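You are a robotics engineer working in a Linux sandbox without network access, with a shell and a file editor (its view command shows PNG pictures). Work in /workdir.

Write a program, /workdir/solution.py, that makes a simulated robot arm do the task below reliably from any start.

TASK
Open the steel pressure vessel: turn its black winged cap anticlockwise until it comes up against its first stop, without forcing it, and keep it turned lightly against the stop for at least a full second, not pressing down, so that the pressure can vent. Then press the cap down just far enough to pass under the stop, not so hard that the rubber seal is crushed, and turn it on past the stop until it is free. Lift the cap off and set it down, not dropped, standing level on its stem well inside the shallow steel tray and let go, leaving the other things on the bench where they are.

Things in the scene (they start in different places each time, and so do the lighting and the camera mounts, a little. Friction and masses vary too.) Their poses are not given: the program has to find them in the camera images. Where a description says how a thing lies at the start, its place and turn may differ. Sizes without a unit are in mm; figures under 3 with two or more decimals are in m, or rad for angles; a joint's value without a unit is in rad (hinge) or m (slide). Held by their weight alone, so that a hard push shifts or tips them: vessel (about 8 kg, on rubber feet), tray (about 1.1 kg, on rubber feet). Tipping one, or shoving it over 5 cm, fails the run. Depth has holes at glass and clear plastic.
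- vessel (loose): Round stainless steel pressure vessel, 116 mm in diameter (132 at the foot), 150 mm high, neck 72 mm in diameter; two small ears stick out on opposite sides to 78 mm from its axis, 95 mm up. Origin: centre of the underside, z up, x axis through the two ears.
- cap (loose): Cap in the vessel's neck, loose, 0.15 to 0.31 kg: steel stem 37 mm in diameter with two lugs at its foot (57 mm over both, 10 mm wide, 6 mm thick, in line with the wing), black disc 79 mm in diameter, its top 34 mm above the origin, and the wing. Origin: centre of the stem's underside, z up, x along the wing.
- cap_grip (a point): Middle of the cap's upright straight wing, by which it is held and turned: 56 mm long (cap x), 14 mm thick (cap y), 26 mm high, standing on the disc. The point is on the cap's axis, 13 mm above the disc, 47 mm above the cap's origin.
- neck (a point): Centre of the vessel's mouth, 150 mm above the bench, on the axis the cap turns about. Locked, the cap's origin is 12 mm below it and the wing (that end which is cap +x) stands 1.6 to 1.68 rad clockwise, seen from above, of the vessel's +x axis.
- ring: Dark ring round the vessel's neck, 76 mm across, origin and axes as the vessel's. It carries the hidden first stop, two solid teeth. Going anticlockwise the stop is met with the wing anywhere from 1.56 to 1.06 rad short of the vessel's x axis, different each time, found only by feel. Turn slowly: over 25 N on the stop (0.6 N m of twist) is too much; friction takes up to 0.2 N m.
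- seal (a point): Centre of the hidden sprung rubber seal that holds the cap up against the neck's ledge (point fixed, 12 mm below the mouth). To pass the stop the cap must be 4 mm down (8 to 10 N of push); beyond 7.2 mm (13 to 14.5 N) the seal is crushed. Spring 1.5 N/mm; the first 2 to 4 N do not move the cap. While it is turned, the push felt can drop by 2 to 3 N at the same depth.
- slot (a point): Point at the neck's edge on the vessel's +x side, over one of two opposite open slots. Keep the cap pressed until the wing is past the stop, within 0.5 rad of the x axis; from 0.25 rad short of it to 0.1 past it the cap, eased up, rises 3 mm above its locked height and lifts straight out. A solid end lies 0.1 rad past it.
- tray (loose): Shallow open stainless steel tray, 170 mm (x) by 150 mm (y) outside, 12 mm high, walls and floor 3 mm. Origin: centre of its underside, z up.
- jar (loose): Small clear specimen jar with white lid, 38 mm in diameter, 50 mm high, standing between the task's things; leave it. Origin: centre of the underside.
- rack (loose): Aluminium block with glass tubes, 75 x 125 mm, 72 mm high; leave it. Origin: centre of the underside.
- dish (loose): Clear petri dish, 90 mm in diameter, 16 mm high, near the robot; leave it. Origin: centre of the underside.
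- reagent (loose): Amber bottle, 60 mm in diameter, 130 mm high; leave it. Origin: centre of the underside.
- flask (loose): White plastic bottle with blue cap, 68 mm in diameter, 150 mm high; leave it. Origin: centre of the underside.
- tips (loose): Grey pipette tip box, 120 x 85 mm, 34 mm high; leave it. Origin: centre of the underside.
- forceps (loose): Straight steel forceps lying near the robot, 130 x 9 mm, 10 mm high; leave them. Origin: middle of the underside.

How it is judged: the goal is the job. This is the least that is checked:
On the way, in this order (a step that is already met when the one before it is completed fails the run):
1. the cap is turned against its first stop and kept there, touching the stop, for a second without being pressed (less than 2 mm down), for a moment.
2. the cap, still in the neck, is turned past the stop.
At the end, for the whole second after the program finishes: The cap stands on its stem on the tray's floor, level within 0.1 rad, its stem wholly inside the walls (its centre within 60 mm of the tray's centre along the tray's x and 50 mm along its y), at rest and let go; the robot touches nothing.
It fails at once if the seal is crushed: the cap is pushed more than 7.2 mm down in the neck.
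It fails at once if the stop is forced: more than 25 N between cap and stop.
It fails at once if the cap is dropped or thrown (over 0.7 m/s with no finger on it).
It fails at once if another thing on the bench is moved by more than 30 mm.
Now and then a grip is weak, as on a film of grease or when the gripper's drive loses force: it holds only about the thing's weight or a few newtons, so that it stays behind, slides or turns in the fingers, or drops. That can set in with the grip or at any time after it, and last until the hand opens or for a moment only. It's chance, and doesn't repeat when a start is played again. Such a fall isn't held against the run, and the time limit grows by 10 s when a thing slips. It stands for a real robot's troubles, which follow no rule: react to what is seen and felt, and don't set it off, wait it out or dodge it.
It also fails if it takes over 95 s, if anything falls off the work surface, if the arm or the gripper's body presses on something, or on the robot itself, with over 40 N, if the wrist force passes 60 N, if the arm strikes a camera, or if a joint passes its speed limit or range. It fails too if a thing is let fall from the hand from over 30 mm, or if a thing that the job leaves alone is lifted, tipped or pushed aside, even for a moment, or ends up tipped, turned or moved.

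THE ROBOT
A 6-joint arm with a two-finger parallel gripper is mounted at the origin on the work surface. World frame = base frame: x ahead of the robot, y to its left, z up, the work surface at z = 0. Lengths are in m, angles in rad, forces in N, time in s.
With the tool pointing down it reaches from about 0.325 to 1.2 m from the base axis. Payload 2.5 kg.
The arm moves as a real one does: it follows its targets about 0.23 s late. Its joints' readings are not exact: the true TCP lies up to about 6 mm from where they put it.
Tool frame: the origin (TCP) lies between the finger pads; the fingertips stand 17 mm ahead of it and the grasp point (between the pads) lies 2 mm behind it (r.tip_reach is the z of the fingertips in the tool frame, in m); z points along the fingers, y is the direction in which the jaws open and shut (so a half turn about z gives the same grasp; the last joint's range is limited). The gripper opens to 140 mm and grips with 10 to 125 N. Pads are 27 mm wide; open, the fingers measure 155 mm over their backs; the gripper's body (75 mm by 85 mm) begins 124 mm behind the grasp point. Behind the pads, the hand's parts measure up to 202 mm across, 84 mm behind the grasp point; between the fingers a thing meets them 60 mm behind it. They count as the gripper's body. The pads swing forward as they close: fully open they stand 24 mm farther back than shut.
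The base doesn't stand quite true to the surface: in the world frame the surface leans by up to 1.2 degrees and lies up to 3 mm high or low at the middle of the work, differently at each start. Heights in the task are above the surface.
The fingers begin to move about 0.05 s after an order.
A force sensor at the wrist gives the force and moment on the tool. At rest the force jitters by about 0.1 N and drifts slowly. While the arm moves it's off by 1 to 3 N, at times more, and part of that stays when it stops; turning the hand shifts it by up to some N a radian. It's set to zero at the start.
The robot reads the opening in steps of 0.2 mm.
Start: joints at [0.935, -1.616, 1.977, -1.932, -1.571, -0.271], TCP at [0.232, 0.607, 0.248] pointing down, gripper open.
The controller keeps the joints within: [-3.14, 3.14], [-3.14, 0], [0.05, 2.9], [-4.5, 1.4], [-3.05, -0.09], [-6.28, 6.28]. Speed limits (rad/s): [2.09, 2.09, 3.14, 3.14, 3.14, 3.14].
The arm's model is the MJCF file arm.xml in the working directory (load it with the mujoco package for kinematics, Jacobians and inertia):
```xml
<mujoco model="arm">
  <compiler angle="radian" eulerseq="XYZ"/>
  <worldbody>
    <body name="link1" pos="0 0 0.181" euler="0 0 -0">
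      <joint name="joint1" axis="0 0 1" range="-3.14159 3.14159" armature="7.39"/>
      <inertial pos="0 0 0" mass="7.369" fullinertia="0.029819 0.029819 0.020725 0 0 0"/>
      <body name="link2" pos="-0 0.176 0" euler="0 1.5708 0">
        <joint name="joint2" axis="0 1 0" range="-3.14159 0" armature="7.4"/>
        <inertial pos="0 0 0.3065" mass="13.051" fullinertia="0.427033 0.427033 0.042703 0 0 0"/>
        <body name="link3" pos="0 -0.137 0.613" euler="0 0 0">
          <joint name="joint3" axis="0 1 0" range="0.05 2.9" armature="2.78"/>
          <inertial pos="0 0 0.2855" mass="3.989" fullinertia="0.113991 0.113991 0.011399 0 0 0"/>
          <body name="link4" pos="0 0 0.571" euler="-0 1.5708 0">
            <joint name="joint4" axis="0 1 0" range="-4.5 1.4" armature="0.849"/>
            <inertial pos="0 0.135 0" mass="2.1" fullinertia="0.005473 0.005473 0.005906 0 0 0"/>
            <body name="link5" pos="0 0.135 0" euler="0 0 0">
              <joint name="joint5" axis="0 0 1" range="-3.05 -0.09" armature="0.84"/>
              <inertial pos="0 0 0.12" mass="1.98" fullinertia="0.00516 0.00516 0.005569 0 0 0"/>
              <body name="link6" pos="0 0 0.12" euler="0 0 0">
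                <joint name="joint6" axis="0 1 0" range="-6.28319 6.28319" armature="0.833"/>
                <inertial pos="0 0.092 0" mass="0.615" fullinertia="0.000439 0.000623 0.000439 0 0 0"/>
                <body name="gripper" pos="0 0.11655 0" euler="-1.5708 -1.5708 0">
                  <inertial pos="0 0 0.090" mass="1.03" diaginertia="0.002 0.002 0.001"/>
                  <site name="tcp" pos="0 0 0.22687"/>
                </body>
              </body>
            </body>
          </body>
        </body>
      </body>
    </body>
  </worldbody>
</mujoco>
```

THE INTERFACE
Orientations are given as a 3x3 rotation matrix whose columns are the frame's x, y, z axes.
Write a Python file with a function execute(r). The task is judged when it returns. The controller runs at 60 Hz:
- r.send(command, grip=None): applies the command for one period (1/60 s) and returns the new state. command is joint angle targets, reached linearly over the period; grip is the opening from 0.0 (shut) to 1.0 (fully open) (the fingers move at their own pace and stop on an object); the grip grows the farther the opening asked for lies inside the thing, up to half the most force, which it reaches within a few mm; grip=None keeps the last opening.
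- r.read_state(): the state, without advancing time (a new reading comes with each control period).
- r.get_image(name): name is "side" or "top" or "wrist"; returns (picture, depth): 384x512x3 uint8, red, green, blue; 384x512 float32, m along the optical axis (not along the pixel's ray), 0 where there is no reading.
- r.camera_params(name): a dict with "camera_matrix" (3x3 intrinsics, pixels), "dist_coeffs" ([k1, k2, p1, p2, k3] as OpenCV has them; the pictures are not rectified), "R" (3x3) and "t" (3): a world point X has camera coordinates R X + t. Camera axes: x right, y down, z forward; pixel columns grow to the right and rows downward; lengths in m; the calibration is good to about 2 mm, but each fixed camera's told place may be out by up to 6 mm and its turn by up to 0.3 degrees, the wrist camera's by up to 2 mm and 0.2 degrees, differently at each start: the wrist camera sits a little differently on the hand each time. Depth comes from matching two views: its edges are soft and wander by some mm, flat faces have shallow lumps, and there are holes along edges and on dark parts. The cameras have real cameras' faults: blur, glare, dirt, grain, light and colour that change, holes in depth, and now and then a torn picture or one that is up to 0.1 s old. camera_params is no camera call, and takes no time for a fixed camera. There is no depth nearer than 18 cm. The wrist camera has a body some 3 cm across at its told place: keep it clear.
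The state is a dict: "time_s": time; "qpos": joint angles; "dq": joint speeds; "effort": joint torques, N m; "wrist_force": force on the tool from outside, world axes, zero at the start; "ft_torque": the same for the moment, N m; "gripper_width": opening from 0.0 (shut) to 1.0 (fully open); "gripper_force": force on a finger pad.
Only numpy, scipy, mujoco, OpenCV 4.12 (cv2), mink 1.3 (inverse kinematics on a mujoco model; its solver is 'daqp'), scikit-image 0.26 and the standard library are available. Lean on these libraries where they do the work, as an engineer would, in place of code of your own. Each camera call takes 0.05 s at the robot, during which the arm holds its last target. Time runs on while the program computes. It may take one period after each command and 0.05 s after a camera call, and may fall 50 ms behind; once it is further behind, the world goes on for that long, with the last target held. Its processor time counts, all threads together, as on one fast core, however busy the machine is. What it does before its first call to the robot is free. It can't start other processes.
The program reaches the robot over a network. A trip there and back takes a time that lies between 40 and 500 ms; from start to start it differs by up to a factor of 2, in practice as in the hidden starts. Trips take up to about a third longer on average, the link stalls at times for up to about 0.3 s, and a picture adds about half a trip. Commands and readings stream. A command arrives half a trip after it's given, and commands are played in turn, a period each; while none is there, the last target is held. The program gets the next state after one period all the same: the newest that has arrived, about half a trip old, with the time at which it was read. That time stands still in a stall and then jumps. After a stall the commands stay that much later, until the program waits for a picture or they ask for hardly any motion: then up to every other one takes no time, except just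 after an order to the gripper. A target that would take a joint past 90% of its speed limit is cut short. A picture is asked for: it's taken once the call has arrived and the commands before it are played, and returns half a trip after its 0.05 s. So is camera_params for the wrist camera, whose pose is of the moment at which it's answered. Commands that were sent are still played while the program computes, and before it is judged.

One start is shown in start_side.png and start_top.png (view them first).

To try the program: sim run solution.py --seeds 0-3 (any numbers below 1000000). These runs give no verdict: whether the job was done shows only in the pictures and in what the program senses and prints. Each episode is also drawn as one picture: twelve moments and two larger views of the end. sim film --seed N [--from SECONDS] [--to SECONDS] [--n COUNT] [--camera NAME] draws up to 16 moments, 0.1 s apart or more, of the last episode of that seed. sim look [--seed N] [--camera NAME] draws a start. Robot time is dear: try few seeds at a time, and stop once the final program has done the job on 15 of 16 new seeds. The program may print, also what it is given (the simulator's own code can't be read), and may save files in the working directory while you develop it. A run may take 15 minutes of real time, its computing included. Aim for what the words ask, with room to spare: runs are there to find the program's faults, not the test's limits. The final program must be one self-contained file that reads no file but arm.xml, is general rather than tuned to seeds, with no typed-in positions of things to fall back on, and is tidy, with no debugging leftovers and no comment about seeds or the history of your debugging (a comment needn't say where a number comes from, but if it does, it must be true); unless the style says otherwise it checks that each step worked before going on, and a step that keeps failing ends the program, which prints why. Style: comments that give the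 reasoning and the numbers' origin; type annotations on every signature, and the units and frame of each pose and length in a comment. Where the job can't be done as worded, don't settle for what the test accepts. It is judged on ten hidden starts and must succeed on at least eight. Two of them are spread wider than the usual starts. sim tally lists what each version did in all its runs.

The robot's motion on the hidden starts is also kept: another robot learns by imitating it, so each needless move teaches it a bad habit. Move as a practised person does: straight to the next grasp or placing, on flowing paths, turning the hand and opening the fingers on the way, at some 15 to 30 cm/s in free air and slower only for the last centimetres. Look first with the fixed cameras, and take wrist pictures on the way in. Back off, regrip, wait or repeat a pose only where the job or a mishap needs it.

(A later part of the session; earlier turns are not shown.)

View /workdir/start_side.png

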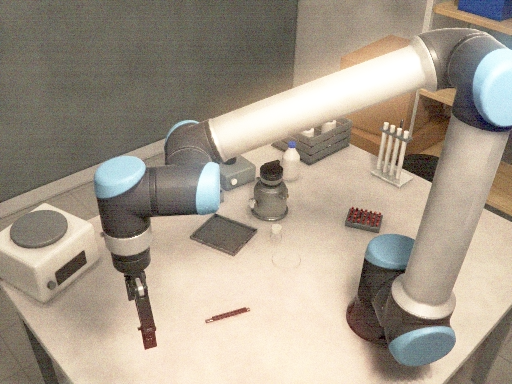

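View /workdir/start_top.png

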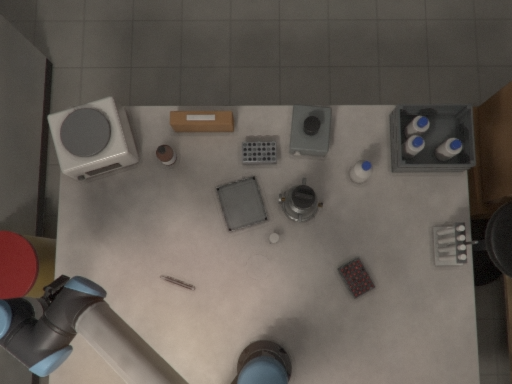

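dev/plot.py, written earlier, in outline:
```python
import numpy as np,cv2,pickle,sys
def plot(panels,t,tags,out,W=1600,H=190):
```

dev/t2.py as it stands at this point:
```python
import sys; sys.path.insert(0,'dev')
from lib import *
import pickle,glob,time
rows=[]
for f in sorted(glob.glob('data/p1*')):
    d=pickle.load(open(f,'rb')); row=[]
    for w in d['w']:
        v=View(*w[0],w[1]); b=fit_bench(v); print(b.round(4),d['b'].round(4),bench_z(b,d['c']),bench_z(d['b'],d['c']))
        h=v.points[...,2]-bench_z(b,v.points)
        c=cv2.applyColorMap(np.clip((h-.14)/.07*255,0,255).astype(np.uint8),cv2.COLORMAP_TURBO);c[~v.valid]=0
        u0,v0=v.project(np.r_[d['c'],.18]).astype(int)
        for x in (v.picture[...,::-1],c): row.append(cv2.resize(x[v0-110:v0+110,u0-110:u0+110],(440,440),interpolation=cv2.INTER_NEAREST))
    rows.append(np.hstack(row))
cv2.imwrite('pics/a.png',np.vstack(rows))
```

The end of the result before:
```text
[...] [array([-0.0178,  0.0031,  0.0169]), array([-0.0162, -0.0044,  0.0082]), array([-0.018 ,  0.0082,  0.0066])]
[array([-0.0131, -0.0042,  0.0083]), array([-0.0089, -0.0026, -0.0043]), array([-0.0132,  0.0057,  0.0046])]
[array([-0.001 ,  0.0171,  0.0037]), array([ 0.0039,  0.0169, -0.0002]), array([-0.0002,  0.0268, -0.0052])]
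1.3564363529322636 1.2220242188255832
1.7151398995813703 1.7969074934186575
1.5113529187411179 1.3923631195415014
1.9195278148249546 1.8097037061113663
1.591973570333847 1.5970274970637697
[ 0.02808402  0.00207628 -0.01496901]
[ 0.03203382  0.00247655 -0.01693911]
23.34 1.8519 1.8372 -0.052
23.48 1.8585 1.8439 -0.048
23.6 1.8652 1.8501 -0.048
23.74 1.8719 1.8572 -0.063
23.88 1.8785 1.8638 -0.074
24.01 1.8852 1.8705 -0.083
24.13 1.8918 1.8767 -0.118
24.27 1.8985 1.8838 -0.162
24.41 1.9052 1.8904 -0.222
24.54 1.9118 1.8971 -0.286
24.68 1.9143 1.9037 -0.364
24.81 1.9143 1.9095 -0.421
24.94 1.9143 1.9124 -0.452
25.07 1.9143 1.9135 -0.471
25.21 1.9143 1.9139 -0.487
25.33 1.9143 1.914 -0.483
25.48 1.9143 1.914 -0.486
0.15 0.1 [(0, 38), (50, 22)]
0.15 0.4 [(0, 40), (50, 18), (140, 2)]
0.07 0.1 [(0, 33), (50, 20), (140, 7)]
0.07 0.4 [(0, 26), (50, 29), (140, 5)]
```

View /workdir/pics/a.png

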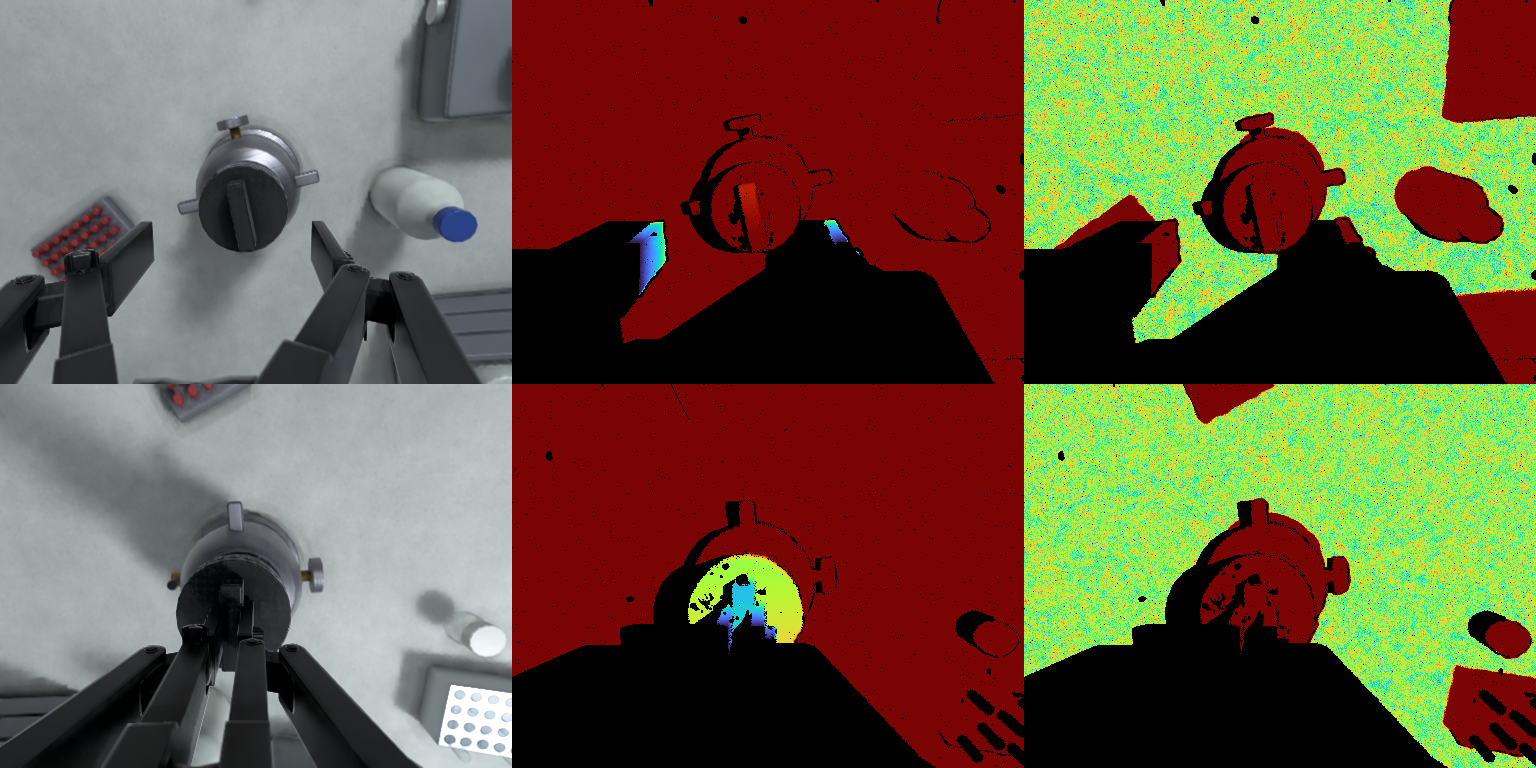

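```bash
cd /workdir; cat > solution.py <<'E'
"""Vent and open the pressure vessel, and stand its cap in the tray.

The fixed cameras find vessel and tray; a wrist picture on the way in gives the cap's axis,
its wing and the vessel's ears. All work in the neck is then done by feel.

Units are m, rad, s, N and N m. Positions, directions and rotation matrices are in the world
(base) frame unless a comment says otherwise. A yaw is an angle about world z from world x,
anticlockwise seen from above. A "height" is measured from the bench, which leans a little.
"""
from __future__ import annotations

from dataclasses import dataclass
from functools import cache
from typing import Any, Iterator

import cv2
import mink
import mujoco
import numpy as np
from scipy import ndimage
from scipy.interpolate import BPoly
from scipy.optimize import least_squares
from scipy.spatial import KDTree
from scipy.spatial.transform import Rotation, Slerp

Array = np.ndarray

# Robot and things, from the task description.
DT = 1 / 60              # s, control period
FULL_OPENING = 0.140     # m between the pads
REACH = (0.325, 1.2)     # m from the base axis, tool pointing down
DISC_RADIUS = 0.0395     # m
DISC_TOP = 0.034         # m above the stem's underside
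STEM_RADIUS = 0.0185     # m
WING = np.array([0.056, 0.014, 0.026])  # m along cap x, y, z
MOUTH_HEIGHT = 0.150     # m
STEM_IN_NECK = 0.012     # m of the locked cap below the mouth
LOCKED_DISC = MOUTH_HEIGHT - STEM_IN_NECK + DISC_TOP  # m, height of the locked cap's disc top
LOCKED_TURN = 1.64       # rad from the locked wing to the slot: middle of 1.60 to 1.68
STOP_RANGE = (-1.56, -1.06)  # rad from the slot: where the stop may be met
FREE_RANGE = (-0.25, 0.10)   # rad from the slot: where the cap lifts out
TRAY_SIZE = np.array([0.170, 0.150])  # m along tray x, y

# Work in the neck. The stiffnesses were measured on this robot with the wing gripped.
TWIST_STIFFNESS = 8.0    # N m/rad against the stop: it rises from about 2 to 12 with the load
VENT_TWIST = 0.27        # N m: clear of friction (up to 0.2), under half of the 0.6 allowed
PROBE_TWIST = 0.34       # N m offered when trying whether the lugs pass under the stop
TWIST_LIMIT = 0.48       # N m at which a turn is given up
VENT_TIME = 1.4          # s against the stop: the second asked for, and some to spare
PRESS_DEPTH = 0.0055     # m: about midway between passing (4 mm) and crushing (7.2 mm)
DEEPEST_PRESS = 0.0063   # m, if the lugs still catch
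PUSH_LIMIT = 13.0        # N: the least push that can crush the seal
ARM_STIFFNESS = 10e3     # N/m, vertical
SIDE_YIELD = 0.35e-3     # m/s per N: at 4 N/mm it settles in 0.7 s, twice the loop's delay
SENSOR_TO_LUGS = 0.28    # m from the wrist flange down to the held cap's lugs

# Hand and free motion.
LOOK_OPENING = 0.090     # m: keeps the fingers' depth shadow off the cap
NEAR_OPENING = 0.026     # m: 6 mm either side of the wing, fingertips over the disc
GRIP_OPENING = 0.008     # m: far enough inside the wing for a grip of some 60 N
LOOK_GAP = 0.070         # m from fingertips to disc for a wrist picture
TRAVEL_SPEED = 0.27      # m/s
TURN_SPEED = 1.0         # rad/s
SETTLE_TIME = 0.35       # s for the arm, 0.23 s behind its targets, to come to rest
ATTEMPTS = 5             # grips at the cap before giving up


class StepFailed(Exception):
    """A step's check did not hold; the message says why."""


@dataclass
class Pose:
    """A frame in the world. A cap's has the cap's axes and sits at the centre of the disc top."""

    pos: Array  # m, world
    rot: Array  # columns: the frame's axes in the world

    @property
    def yaw(self) -> float:
        """Yaw of the frame's x axis, rad."""
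        return float(np.arctan2(self.rot[1, 0], self.rot[0, 0]))


def nearest_half_turn(yaw: float, reference: float) -> float:
    """Wing, ears and jaws repeat every half turn: the equal yaw nearest `reference` (rad)."""
    return reference + (yaw - reference + np.pi / 2) % np.pi - np.pi / 2


def frame(z_axis: Array, yaw: float) -> Array:
    """Rotation matrix with the unit vector `z_axis` as z, and x towards `yaw` (rad)."""
    y_axis = np.cross(z_axis, [np.cos(yaw), np.sin(yaw), 0.0])
    y_axis /= np.linalg.norm(y_axis)
    return np.column_stack([np.cross(y_axis, z_axis), y_axis, z_axis])


def long_axis(xy: Array, weights: Array | None = None) -> float:
    """Yaw (rad) along which the points `xy` (m, world) spread most."""
    x, y = np.linalg.eigh(np.cov(xy.T, aweights=weights))[1][:, 1]
    return float(np.arctan2(y, x))


def ease(cruise: float, ramp: float) -> Array:
    """Progress from 0 to 1, an entry a period, of a move that takes `cruise` s at full speed
    and speeds up and slows down smoothly over `ramp` s."""
    speed = np.convolve(np.ones(max(round(cruise / DT), 1)), np.hanning(round(ramp / DT) + 2)[1:-1])
    return np.cumsum(speed) / speed.sum()


# ------------------------------------------------------------------------------------ seeing


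@cache
def pixel_rays(matrix: tuple[float, ...], distortion: tuple[float, ...],
               shape: tuple[int, int]) -> Array:
    """Each pixel's ray in the camera frame, scaled to unit depth."""
    rows, columns = np.indices(shape, dtype=np.float32)
    flat = cv2.undistortPoints(np.dstack([columns, rows]).reshape(-1, 1, 2),
                               np.reshape(matrix, (3, 3)), np.array(distortion))
    return np.dstack([flat.reshape(*shape, 2), np.ones(shape, np.float32)])


class View:
    """A picture, its depth as world points, and the bench plane as this camera sees it.
    Measuring heights from that plane cancels most of the camera's pose error."""

    def __init__(self, picture: Array, depth: Array, params: dict[str, Array]) -> None:
        self.params = params
        # In log brightness an edge is equally strong in dim and bright light; the 8 damps grain.
        self.shade = np.log(cv2.cvtColor(picture, cv2.COLOR_RGB2GRAY).astype(np.float32) + 8)
        self.valid = depth > 0
        rays = pixel_rays(tuple(np.ravel(params["camera_matrix"])), tuple(params["dist_coeffs"]),
                          depth.shape)
        self.points = (rays * depth[..., None] - params["t"]) @ params["R"]  # m, world
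        self.plane = self.fit_bench()
        self.heights = self.points[..., 2] - self.bench_z(self.points)  # m

    def fit_bench(self) -> Array:
        """(a, b, c) of the bench z = a x + b y + c (m, world), fitted in a narrowing band."""
        points = self.points[::5, ::5][self.valid[::5, ::5]]
        terms = np.column_stack([points[:, :2], np.ones(len(points))])
        plane = np.zeros(3)
        for band in (0.04, 0.02, 0.012, 0.008):  # m
            near = np.abs(points[:, 2] - terms @ plane) < band
            plane = np.linalg.lstsq(terms[near], points[near, 2], rcond=None)[0]
        return plane

    def bench_z(self, xy: Array) -> Array:
        """World z (m) of the bench under `xy` (m, world)."""
        return xy[..., :2] @ self.plane[:2] + self.plane[2]

    def above(self, xy: Array, height: float) -> Array:
        """World points (m) at `height` (m) over `xy` (m, world)."""
        return np.concatenate([xy, self.bench_z(xy)[..., None] + height], axis=-1)

    @property
    def up(self) -> Array:
        """The bench's unit normal, world."""
        normal = np.append(-self.plane[:2], 1.0)
        return normal / np.linalg.norm(normal)

    def around(self, xy: Array, radius: float) -> tuple[Array, Array]:
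        """Points (m, world) within `radius` (m) of the vertical at `xy`, and their heights (m)."""
        x, y = self.points[..., 0] - xy[0], self.points[..., 1] - xy[1]
        near = self.valid & (x * x + y * y < radius ** 2)
        return self.points[near], self.heights[near]

    def sample(self, image: Array, points: Array) -> Array:
        """Values of a per-pixel `image` where a 2-D array of world points (m) is seen."""
        seen = points @ self.params["R"].T + self.params["t"]
        flat = seen[..., :2] / seen[..., 2:]
        # These lenses have radial distortion only, and cv2.projectPoints is slow on large grids.
        k1, k2, _, _, k3 = self.params["dist_coeffs"]
        flat *= np.polyval([k3, k2, k1, 1.0], (flat ** 2).sum(-1, keepdims=True))
        matrix = self.params["camera_matrix"]
        pixels = (flat * np.diag(matrix)[:2] + matrix[:2, 2]).astype(np.float32)
        return cv2.remap(image.astype(np.float32), pixels, None, cv2.INTER_LINEAR)


def find_vessel(top: View) -> Pose:
    """The locked cap's pose from the top camera, good to about 10 mm and 0.15 rad."""
    # Rings about the axis as (inner radius, outer radius, lowest, highest), m: cap, shoulder and
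    # bare bench, each with room for this camera's depth noise of about a centimetre.
    rings = ((0.0, 0.030, 0.155, 0.220), (0.042, 0.056, 0.040, 0.165), (0.085, 0.110, -0.03, 0.04))
    high = top.valid & (top.heights > rings[0][2]) & (top.heights < rings[0][3])
    labels, _ = ndimage.label(ndimage.binary_closing(high, iterations=2))
    best_score, best = 0.3, None
    for label, box in enumerate(ndimage.find_objects(labels), 1):
        blob = top.points[box][(labels[box] == label) & high[box]]
        if len(blob) < 30:
            continue
        centre = blob[:, :2].mean(0)
        points, heights = top.around(centre, rings[-1][1])
        radii = np.linalg.norm(points[:, :2] - centre, axis=1)
        score = 1.0
        for inner, outer, lowest, highest in rings:
            ring = heights[(radii >= inner) & (radii < outer)]
            score *= np.sum((ring > lowest) & (ring < highest)) / (len(ring) + 5)
        if score > best_score:
            cap = (radii < 0.035) & (heights > MOUTH_HEIGHT)
            yaw = long_axis(points[cap, :2], np.maximum(heights[cap] - np.median(heights[cap]), 0))
            best_score, best = score, Pose(top.above(centre, LOCKED_DISC), frame(top.up, yaw))
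    if best is None:
        raise StepFailed("the vessel is not to be seen")
    return best


def find_tray(views: list[View]) -> Array:
    """The tray's centre (x, y; m, world). It is too shallow for the fixed cameras' depth, so a
    rectangle of its size is matched to the edges in plan views of the bench."""
    cell, size = 0.004, 400  # m, cells: the plan covers the half of the reach ahead of the base
    steps = (np.arange(size) - (size - 1) / 2) * cell
    grid = np.dstack(np.meshgrid(steps + REACH[1] / 2, steps))
    edges = []
    for view in views:
        rim = view.above(grid, 0.010)
        raised = cv2.medianBlur((view.valid * np.abs(view.heights)).astype(np.float32), 5) > 0.022
        low = view.sample(~ndimage.binary_dilation(raised, iterations=2), rim) > 0.99
        low = ndimage.binary_erosion(low, iterations=2)
        plan = view.sample(view.shade, rim)
        slope = cv2.Sobel(plan, -1, 1, 0) + 1j * cv2.Sobel(plan, -1, 0, 1)
        # Squaring drops an edge's sign, as steel may look lighter or darker than the bench; the
        # division makes all clear edges count alike.
        edges.append(low * slope ** 2 / (np.abs(slope) ** 2 + 0.2 ** 2))
    edges = np.dstack(edges)
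    half_x, half_y = np.round(TRAY_SIZE / 2 / cell).astype(int)
    best_score, best = 0.0, None
    for degrees in range(0, 180, 4):
        turn = cv2.getRotationMatrix2D(((size - 1) / 2,) * 2, degrees, 1.0)
        facing = np.maximum((edges * np.complex64(np.exp(-2j * np.radians(degrees)))).real, -1)
        facing = cv2.warpAffine(facing, turn, (size, size))  # +1: edge faces tray x, -1: tray y
        ends = cv2.dilate(cv2.blur(facing, (1, 2 * half_y - 3)), np.ones((1, 3))).clip(0.02)
        sides = cv2.dilate(cv2.blur(-facing, (2 * half_x - 3, 1)), np.ones((3, 1))).clip(0.02)
        # The product wants all four walls; the sum lets one camera do where the other is blocked.
        score = np.sqrt(np.roll(ends, half_x, 1) * np.roll(ends, -half_x, 1)
                        * np.roll(sides, half_y, 0) * np.roll(sides, -half_y, 0))
        _, peak, _, place = cv2.minMaxLoc(score @ np.ones(len(views), np.float32))
        if peak > best_score:
            best_score = peak
            best = grid[0, 0] + cell * (cv2.invertAffineTransform(turn) @ [*place, 1.0])
    if best_score < 0.3:
        raise StepFailed("the tray is not to be seen")
    return best


def measure_seated_cap(wrist: View, guess: Array) -> tuple[Pose, float]:
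    """Pose of the cap in the neck and yaw of the slot (rad), from a wrist picture.
    `guess` is the neck's x, y (m, world) to within 25 mm."""
    points, heights = wrist.around(guess, 0.11)
    on_disc = ((np.linalg.norm(points[:, :2] - guess, axis=1) < 0.06)
               & (np.abs(heights - LOCKED_DISC) < 0.008))
    disc = float(np.median(heights[on_disc])) if on_disc.sum() > 300 else LOCKED_DISC  # m

    # Depth edges wander, so the axis comes from the black disc's outline, coarse and then fine.
    angles = np.linspace(0, 2 * np.pi, 90, endpoint=False)
    outward = np.column_stack([np.cos(angles), np.sin(angles)])
    shade = cv2.GaussianBlur(wrist.shade, (0, 0), 0.7)
    centre = guess
    for span, edge in ((0.026, 0.002), (0.003, 0.0008)):  # m: search range, half width of the edge
        shifts = np.linspace(-span, span, 25)
        trials = centre + np.dstack(np.meshgrid(shifts, shifts)).reshape(-1, 1, 2)
        outer, inner = (wrist.sample(shade, wrist.above(trials + outward * radius, disc - 0.001))
                        for radius in (DISC_RADIUS + edge, DISC_RADIUS - edge))
        contrast = np.clip(outer - inner, -0.1, 0.5).mean(1)
        centre = trials[contrast.argmax(), 0]
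    if contrast.max() < 0.1:
        raise StepFailed("the cap is not to be seen on the vessel")

    offsets = points[:, :2] - centre
    radii = np.linalg.norm(offsets, axis=1)
    on_wing = (radii < 0.035) & (np.abs(heights - disc - WING[2]) < 0.004)
    on_ears = (radii > 0.063) & (radii < 0.078) & (np.abs(heights - 0.100) < 0.010)
    if on_wing.sum() < 150:
        raise StepFailed("the cap's wing is not to be seen")
    yaw = long_axis(offsets[on_wing])
    # The ears lie along the slot. Each has one vote, however many points it shows.
    slot = yaw + LOCKED_TURN
    ears = (offsets[on_ears] @ [1, 1j]) * np.exp(-1j * slot)
    votes = [np.angle(ear.mean()) for ear in (way[np.abs(np.angle(way)) < 0.25] for way in (ears, -ears))
             if len(ear) > 20]
    return Pose(wrist.above(centre, disc), frame(wrist.up, yaw)), slot + float(np.mean(votes or [0.0]))


def slide_in_hand(wrist: View, hand: Pose, tip_reach: float) -> float:
    """How far (m, along tool z) the held cap's disc is seen to lie beyond the fingertips."""
    x, y, z = ((wrist.around(hand.pos, 0.06)[0] - hand.pos) @ hand.rot).T  # m, tool frame
    # The part of the disc on the camera's side that neither wing nor fingers cover.
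    bare = (np.hypot(x, y) < 0.035) & (x > 0.016) & (np.abs(y) > 0.011) & (z > 0) & (z < 0.06)
    if bare.sum() < 20:
        raise StepFailed("the cap is not to be seen in the hand")
    return float(np.median(z[bare])) - tip_reach


# ------------------------------------------------------------------------------------ moving


class Arm:
    """Cartesian control of the TCP, with the latest readings."""

    def __init__(self, robot: Any) -> None:
        model = mujoco.MjModel.from_xml_path("arm.xml")
        self.robot = robot
        self.commanded = mink.Configuration(model)
        self.measured = mink.Configuration(model)
        self.task = mink.FrameTask("tcp", "site", position_cost=1.0, orientation_cost=0.5)
        self.wrench = np.zeros(6)  # N and N m on the tool, world axes, smoothed
        self.zero = np.zeros(6)    # the wrench when nothing was touched
        self.read(robot.read_state())
        self.commanded.update(self.measured.q)
        self.target = self.tcp

    def read(self, state: dict[str, Any]) -> None:
        """Take in a reading."""
        self.measured.update(state["qpos"])
        site = self.measured.data.site("tcp")
        self.tcp = Pose(site.xpos.copy(), site.xmat.reshape(3, 3).copy())
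        self.time = state["time_s"]
        self.opening = state["gripper_width"] * FULL_OPENING  # m
        self.squeeze = state["gripper_force"]  # N
        self.wrench += 0.3 * (np.append(state["wrist_force"], state["ft_torque"]) - self.wrench)
        self.force, self.moment = np.split(self.wrench - self.zero, 2)

    def step(self, target: Pose, opening: float | None = None) -> None:
        """One period towards the TCP pose `target`, ordering `opening` (m) if given."""
        self.target = target
        self.task.set_target(mink.SE3.from_rotation_and_translation(
            mink.SO3.from_matrix(target.rot), target.pos))
        velocity = mink.solve_ik(self.commanded, [self.task], DT, "daqp", damping=1e-6)
        self.commanded.integrate_inplace(velocity, DT)
        self.read(self.robot.send(self.commanded.q,
                                  None if opening is None else opening / FULL_OPENING))

    def hold(self, seconds: float) -> None:
        """Keep the last target."""
        for _ in range(round(seconds / DT)):
            self.step(self.target)

    def path(self, goal: Pose, via: tuple[Array, ...] = (),
             speed: float = TRAVEL_SPEED) -> Iterator[Pose]:
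        """TCP poses, one a period, along the Bezier curve to `goal` that the points `via`
        (m, world) shape, at up to `speed` (m/s). The hand turns on the way."""
        corners = np.array([self.target.pos, *via, goal.pos])
        curve = BPoly(corners[:, None], [0, 1])
        knots = np.linspace(0, 1, 400)
        run = np.append(0, np.linalg.norm(np.diff(curve(knots), axis=0), axis=1).cumsum())  # m
        ends = Rotation.from_matrix([self.target.rot, goal.rot])
        cruise = max(run[-1] / speed, 1.5 * (ends[0].inv() * ends[1]).magnitude() / TURN_SPEED)
        progress = ease(cruise, 0.5)
        # The turn starts later and ends sooner than the travel, so the ends are pure translations.
        turns = Slerp([0, 1], ends)(np.clip(progress ** 2 * (3 - 2 * progress), 0, 1)).as_matrix()
        return map(Pose, curve(np.interp(progress * run[-1], run, knots)), turns)

    def move(self, goal: Pose, via: tuple[Array, ...] = (), speed: float = TRAVEL_SPEED,
             opening: float | None = None) -> None:
        """Follow `path`, setting the fingers to `opening` (m) on the way; stop on a knock."""
        before = self.force
        for pose in self.path(goal, via, speed):
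            self.step(pose, opening)
            opening = None
            if np.linalg.norm(self.force) > np.linalg.norm(before) + 15.0:
                self.step(self.tcp)
                raise StepFailed("the hand ran into something")

    def feel_forward(self, clear: float, farthest: float, touch: float) -> None:
        """Creep along tool z until something pushes back with `touch` N, and stay there. The first
        `clear` m are known to be free and serve to zero the sensor; give up after `farthest` m."""
        start, way = self.target, self.target.rot[:, 2]
        ordered = 0.0  # m from the start
        self.zero = self.wrench.copy()
        while ordered < farthest:
            reached = (self.tcp.pos - start.pos) @ way
            # Never over 1.5 mm ahead of the readings, so that a stalled link can't cause a shove.
            ordered = max(ordered, min(ordered + 0.005 * DT, max(reached, clear) + 0.0015))
            if reached < clear:
                self.zero += 0.2 * (self.wrench - self.zero)
            self.step(Pose(start.pos + way * ordered, start.rot))
            if -self.force @ way > touch:
                self.step(Pose(start.pos + way * reached, start.rot))
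                return
        raise StepFailed("nothing was felt where contact was expected")

    def look(self, camera: str) -> View:
        """Take a picture. For the wrist camera the arm should be all but at rest."""
        picture, depth = self.robot.get_image(camera)
        return View(picture, depth, self.robot.camera_params(camera))


class NeckGrip:
    """The hand on the seated cap: it turns about the neck's axis, moves along it, and gives way
    sideways, so that a small error in that axis does not bind the cap."""

    def __init__(self, arm: Arm) -> None:
        self.arm = arm
        self.up = -arm.target.rot[:, 2]
        self.anchor = arm.target.pos.copy()  # m, world: the TCP at rise 0
        self.rise = 0.0                      # m along the axis, as ordered
        self.yaw = arm.target.yaw            # rad, as ordered
        self.gripped: float | None = None    # m, the opening once the grip is firm

    @property
    def felt_yaw(self) -> float:
        """The hand's yaw by the joint readings, rad."""
        return nearest_half_turn(self.arm.tcp.yaw, self.yaw)

    @property
    def felt_rise(self) -> float:
        """The hand's rise along the axis by the joint readings, m."""
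        return float((self.arm.tcp.pos - self.anchor) @ self.up)

    @property
    def twist(self) -> float:
        """Anticlockwise twist that the hand puts on the cap, N m."""
        return float(-self.arm.moment @ self.up)

    @property
    def push(self) -> float:
        """Downward push that the hand puts on the cap, N."""
        return float(self.arm.force @ self.up)

    def step(self, opening: float | None = None) -> None:
        """Send the ordered rise and yaw, and `opening` (m) if given; watch the grip."""
        # The side force is taken from the tilting moment, which drifts less than the force reading.
        side_force = np.cross(self.up, self.arm.moment) / SENSOR_TO_LUGS
        self.anchor += np.clip(SIDE_YIELD * side_force, -0.003, 0.003) * DT
        self.arm.step(Pose(self.anchor + self.up * self.rise, frame(-self.up, self.yaw)), opening)
        if self.gripped is None:
            return
        if self.arm.squeeze < 25.0 or abs(self.arm.opening - self.gripped) > 0.002:
            raise StepFailed("the grip gave way")
        if abs(self.twist) > TWIST_LIMIT:
            raise StepFailed("the cap jammed")

    def offer_twist(self, twist: float) -> None:
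        """Turn so as to load the cap with `twist` (N m). The order leads the measured yaw only by
        the wind-up that this twist needs, so neither lag nor a stalled link can force the stop."""
        wanted = self.felt_yaw + (twist - self.twist) / TWIST_STIFFNESS
        self.yaw += np.clip(0.25 * (wanted - self.yaw), -0.12 * DT, 0.12 * DT)

    def close(self) -> None:
        """Grip the wing, letting it line the hand up, and leave the cap unpressed."""
        openings = NEAR_OPENING + (GRIP_OPENING - NEAR_OPENING) * ease(0.5, 0.1)
        for opening in [*openings, *[None] * round(SETTLE_TIME / DT)]:
            self.offer_twist(np.clip(self.twist, -0.1, 0.1))
            self.ride_light()
            self.step(opening)
        deadline = self.arm.time + 0.7
        while self.arm.squeeze < 50.0 and self.arm.time < deadline:
            self.step()
        if not GRIP_OPENING + 0.001 < self.arm.opening < WING[1] + 0.003:
            raise StepFailed("the fingers did not close on the wing")
        self.gripped = self.arm.opening

    def ride_light(self) -> None:
        """Give way upwards to a push over 1.5 N: from 2 N on the cap may start to sink."""
        self.rise = min(self.rise + 0.3e-3 * max(self.push - 1.5, 0.0) * DT, 0.001)

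    def vent(self, slot: float) -> float:
        """Turn to the first stop and lean on it. Takes the slot's yaw, returns the stop's (rad)."""
        deadline = self.arm.time + 35.0
        since, stop = self.arm.time, self.felt_yaw
        while self.arm.time - since < VENT_TIME:
            self.offer_twist(VENT_TWIST)
            self.ride_light()
            self.step()
            # Against the stop means: more twist than friction takes, and yet no turning.
            if self.twist < VENT_TWIST - 0.05 or abs(self.felt_yaw - stop) > 0.015:
                since, stop = self.arm.time, self.felt_yaw
            if stop > slot + STOP_RANGE[1] + 0.2 or self.arm.time > deadline:
                raise StepFailed("the first stop was not felt")
        return stop

    def keep_depth(self, level: float) -> None:
        """Trim the order until the hand is measured at the rise `level` (m): the arm gives about
        1 mm under the seal's push. Depth is steered by position, which friction does not upset;
        the push only forbids going deeper."""
        error = level - self.felt_rise
        if error > 0 or self.push < PUSH_LIMIT:
            self.rise = max(self.rise + np.clip(error, -0.0005, 0.0005) * DT,
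                            level - PUSH_LIMIT / ARM_STIFFNESS)

    def pass_stop(self, locked: float, stop: float, goal: float) -> None:
        """Press the cap, and turn it under the stop at yaw `stop` on to yaw `goal` (rad).
        `locked` is the rise (m) at which the cap is at its locked height."""
        depth, start = PRESS_DEPTH, self.rise
        for share in ease(0.7, 0.4):
            # The twist is eased meanwhile, so that the lugs don't scrape down the teeth.
            self.offer_twist(min(self.twist, 0.08))
            self.rise = start + share * (locked - depth - 0.0005 - start)
            self.step()
            if self.push > PUSH_LIMIT:
                break
        moving, deadline = self.arm.time, self.arm.time + 12.0
        while self.felt_yaw < stop + 0.03:
            self.keep_depth(locked - depth)
            self.offer_twist(PROBE_TWIST)
            self.step()
            if self.twist < PROBE_TWIST - 0.05:
                moving = self.arm.time
            elif self.arm.time - moving > 1.0:
                depth, moving = depth + 0.0004, self.arm.time
            if depth > DEEPEST_PRESS + 1e-6 or self.arm.time > deadline:
                raise StepFailed("the pressed cap does not pass the stop")
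        start = self.yaw
        for share in ease(abs(goal - start) / 0.65, 0.6):
            self.yaw = start + share * (goal - start)
            self.keep_depth(locked - depth)
            self.step()

    def draw(self, level: float) -> None:
        """Ease up and draw the lugs into the slots, to the rise `level` (m). The order stays within
        4 mm of the readings, which bounds the pull should the lugs catch."""
        speed, deadline = 0.0, self.arm.time + 6.0
        while self.felt_rise < level:
            speed = min(speed + 0.04 * DT, 0.012)  # m/s
            self.rise = max(self.rise, min(self.rise + speed * DT, self.felt_rise + 0.004))
            self.step()
            # 10 N is well over the cap's weight (3 N at most) plus the sensor's shift in the turn.
            if self.push < -10.0 or self.arm.time > deadline:
                raise StepFailed("the cap does not lift out")

    def let_go(self, rest: float) -> None:
        """Unload the cap, bring it to the rise `rest` (m) and open the fingers."""
        self.gripped = None
        start = self.rise
        for share in ease(0.4, 0.3):
            self.offer_twist(np.clip(self.twist, -0.05, 0.05))
            self.rise = start + share * (rest - start)
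            self.step()
        self.step(NEAR_OPENING)
        self.arm.hold(0.15)


# ----------------------------------------------------------------------------------- the job


class Job:
    """The steps in order, and what must be remembered to take them up again after a slip."""

    def __init__(self, robot: Any) -> None:
        self.arm = Arm(robot)
        self.tip_reach = float(robot.tip_reach)  # m, tool z of the fingertips
        self.slot: float | None = None       # rad, yaw of the vessel's x axis
        self.stop: float | None = None       # rad, the hand's yaw at the stop, once vented
        self.locked: Array | None = None     # m, world: the TCP, fingertips on the locked cap

    def survey(self) -> None:
        """Find vessel and tray with the fixed cameras."""
        self.top = self.arm.look("top")
        self.cap = find_vessel(self.top)
        self.tray = self.top.above(find_tray([self.top, self.arm.look("side")]), 0.0)  # m, world

    def hand_at(self, cap: Pose, gap: float) -> Pose:
        """TCP pose astride the wing with the fingertips `gap` (m) off the disc, by the nearer of
        the two equal turns of the hand."""
        flip = np.sign(cap.rot[:, 0] @ self.arm.target.rot[:, 0])
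        return Pose(cap.pos + cap.rot[:, 2] * (self.tip_reach + gap), cap.rot * [flip, -flip, -1])

    def straddle(self) -> None:
        """Come down astride the wing until the fingertips rest on the disc. That gives the pads
        the whole wing, and fixes the cap's height by touch rather than by calibration."""
        self.arm.move(self.hand_at(self.cap, 0.003), speed=0.15, opening=NEAR_OPENING)
        self.arm.feel_forward(clear=-0.0003, farthest=0.010, touch=1.5)

    def open_vessel(self) -> None:
        """From wherever the cap stands in the neck: grip, vent, pass the stop and draw it up."""
        arm = self.arm
        arm.move(self.hand_at(self.cap, LOOK_GAP), opening=LOOK_OPENING)
        arm.hold(SETTLE_TIME)
        self.cap, slot = measure_seated_cap(arm.look("wrist"), self.cap.pos[:2])
        self.straddle()
        self.seen_gap = (arm.target.pos - self.cap.pos) @ self.cap.rot[:, 2] - self.tip_reach
        grip = NeckGrip(arm)
        if self.locked is None:
            self.slot, self.locked = slot, grip.anchor.copy()
        slot = nearest_half_turn(self.slot, grip.yaw + LOCKED_TURN / 2)
        locked = float((self.locked - grip.anchor) @ grip.up)
        try:
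            grip.close()
            if self.stop is None:
                self.stop = grip.vent(slot) - slot
                print(f"vented at the stop, {-self.stop:.2f} rad short of the slot")
            if grip.felt_yaw < slot + FREE_RANGE[0] + 0.1:
                grip.pass_stop(locked, slot + self.stop, slot + np.mean(FREE_RANGE))
            grip.draw(locked + 0.006)
            slide = slide_in_hand(arm.look("wrist"), arm.target, self.tip_reach) - self.seen_gap
            print('gap', self.seen_gap, 'slide', slide)
            if slide > 0.003:
                raise StepFailed("the cap stayed behind")
        except StepFailed:
            grip.let_go(float(np.clip(grip.rise, locked - 0.004, locked + 0.003)))
            raise

    def set_down(self) -> None:
        arm = self.arm
        start = arm.target
        hang = self.tip_reach + DISC_TOP
        goal = Pose(self.tray + [0, 0, hang + 0.045], start.rot)
        cruise = start.pos[2] + 0.06
        a, b = np.append(start.pos[:2], cruise), np.append(goal.pos[:2], cruise)
        for pose in arm.path(goal, (a, a, b, b)):
            arm.step(pose)
            if arm.opening < GRIP_OPENING + 0.001:
                raise StepFailed("the cap dropped")
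        arm.hold(SETTLE_TIME)
        wrist = arm.look("wrist")
        slide = slide_in_hand(wrist, arm.target, self.tip_reach)
        points, heights = wrist.around(goal.pos, 0.06)
        floor = np.median(points[heights < 0.012, 2])
        print('slide', slide - self.seen_gap, 'floor', floor, np.median(heights[heights < 0.012]), (heights < 0.012).sum(), self.tray)
        arm.move(Pose(np.append(goal.pos[:2], floor + hang + slide + 0.002), frame(-wrist.up, goal.yaw)), speed=0.1)
        z = arm.target.pos[2]
        arm.feel_forward(clear=-0.0003, farthest=0.010, touch=2.0)
        print('crept', z - arm.target.pos[2])
        arm.hold(0.1)
        arm.step(arm.target, NEAR_OPENING)
        arm.hold(0.1)
        arm.move(Pose(arm.target.pos + wrist.up * LOOK_GAP, arm.target.rot), opening=0.06)
        arm.hold(SETTLE_TIME)
        arm.look("wrist")


def execute(r: Any) -> None:
    job = Job(r)
    job.survey()
    for _ in range(ATTEMPTS):
        try:
            job.open_vessel()
            break
        except StepFailed as e:
            print(job.arm.time, e)
    else:
        return
    try:
        job.set_down()
    except StepFailed as e:
        print(job.arm.time, e)
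E
cat > dev/wrap_tail.py <<'E'


_real_execute = execute
def execute(r):
    import pickle, time, sys, traceback
    log, pics = [], []
    class Tap:
        tip_reach = r.tip_reach
        w = 1.0
        def read_state(s): return r.read_state()
        def send(s, q, grip=None):
            if grip is not None: s.w = grip
            st = r.send(q, _hook(s, log, grip) if '_hook' in globals() else grip)
            f = sys._getframe(1)
            while f.f_code.co_name == 'step': f = f.f_back
            log.append(dict(st, qc=np.array(q), wc=s.w * .14, tag=f.f_code.co_name)); return st
        def get_image(s, n):
            im = r.get_image(n); pics.append([n, im, None, len(log)]); return im
        def camera_params(s, n):
            p = r.camera_params(n); pics[-1][2] = p; return p
    t = Tap()
    try: _real_execute(t)
    except Exception: print(traceback.format_exc())
    finally:
        name = f'/workdir/data/r_{time.time_ns()//1000%10**11}.pkl'
        print('LOG', name)
        try:
            for n in ('wrist', 'top', 'side'): t.get_image(n); t.camera_params(n)
        finally: pickle.dump(dict(log=log, pics=pics), open(name, 'wb'))
E
cat > dev/go.sh <<'E'
#!/bin/bash
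# usage: go.sh seeds [hookfile]
cd /workdir; cat solution.py $2 dev/wrap_tail.py > dev/wrapped.py
sim run dev/wrapped.py --seeds $1 | tee dev/last.txt | grep -v -e drawn -e LOG -e printed: | sed 's/(forces smoothed.*limit)//'
awk '/^seed [0-9]+:/{s=$2+0} /LOG/{system("mv " $2 " /workdir/data/s" s ".pkl")}' dev/last.txt
E
chmod +x dev/go.sh
cat > dev/pl.py <<'E'
import sys;sys.path.insert(0,'dev')
from plot import *
import mujoco
m=mujoco.MjModel.from_xml_path('arm.xml');D=mujoco.MjData(m)
def fk(q):
    D.qpos[:]=q;mujoco.mj_kinematics(m,D);return D.site_xpos[0].copy(),D.site_xmat[0].reshape(3,3).copy()
def load(s):
    d=pickle.load(open(f'data/s{s}.pkl','rb'))
    for l in d['log']: l['pose']=fk(l['qpos']);l['pc'],l['Rc']=fk(l['qc'])
    return d
if __name__=='__main__':
    L=load(sys.argv[1])['log']
    if len(sys.argv)>2: L=[l for l in L if float(sys.argv[2])<l['time_s']<float(sys.argv[3])]
    else:
        i=[k for k,l in enumerate(L) if l['tag']=='feel_forward'][0]+25;j=[k for k,l in enumerate(L) if l['tag'] in('draw','vent','pass_stop')][-1];L=L[i:j]
    plotlog(L,'pics/a.png')
E
dev/go.sh 10-13; python dev/pl.py 10
```

View /workdir/pics/a.png

```text
seed 10: ran (31.69 s, 0.25 s of it while the program computed)
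  peaks : {'wrist_N': 13.66, 'joint_speed': 0.26}
    vented at the stop, 1.11 rad short of the slot
    gap 0.0021713831000719913 slide 0.0019639587281221824
    slide 0.0009072831843430079 floor 0.003043343969099432 0.00276772472820301 4124 [ 0.54188675 -0.25566941 -0.00962413]
    crept 0.0008307888396734825
seed 11: ran (25.67 s, 0.26 s of it while the program computed)
  peaks : {'wrist_N': 25.44, 'joint_speed': 0.29}
    vented at the stop, 1.34 rad short of the slot
    gap 0.001753126895818049 slide 0.0019599970807864103
    slide 0.00020372240543676048 floor 3.164184060215897e-05 0.002761677621982578 4535 [ 0.45084068 -0.26886334 -0.0046541 ]
    crept -0.0016015299077043535
seed 12: ran (24.54 s, 0.23 s of it while the program computed)
  peaks : {'wrist_N': 14.24, 'joint_speed': 0.37}
    vented at the stop, 1.51 rad short of the slot
    gap -5.582050927065152e-06 slide 0.002550986374683137
    slide 0.0011699769744149269 floor 0.003529842668464186 0.002829637515109622 4310 [ 0.46240672  0.17032936 -0.00456355]
    crept 0.00028767253582188956
seed 13: ran (27.42 s, 0.26 s of it while the program computed)
  peaks : {'wrist_N': 39.13, 'joint_speed': 0.31}
    vented at the stop, 1.37 rad short of the slot
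    gap -0.0009550875148326594 slide 0.002285149651270243
    slide 0.0007642865018746871 floor 0.004668355616668035 0.002900182130245607 4221 [0.56744199 0.14041359 0.00536612]
    crept -0.0026510155739225064
4 run
```

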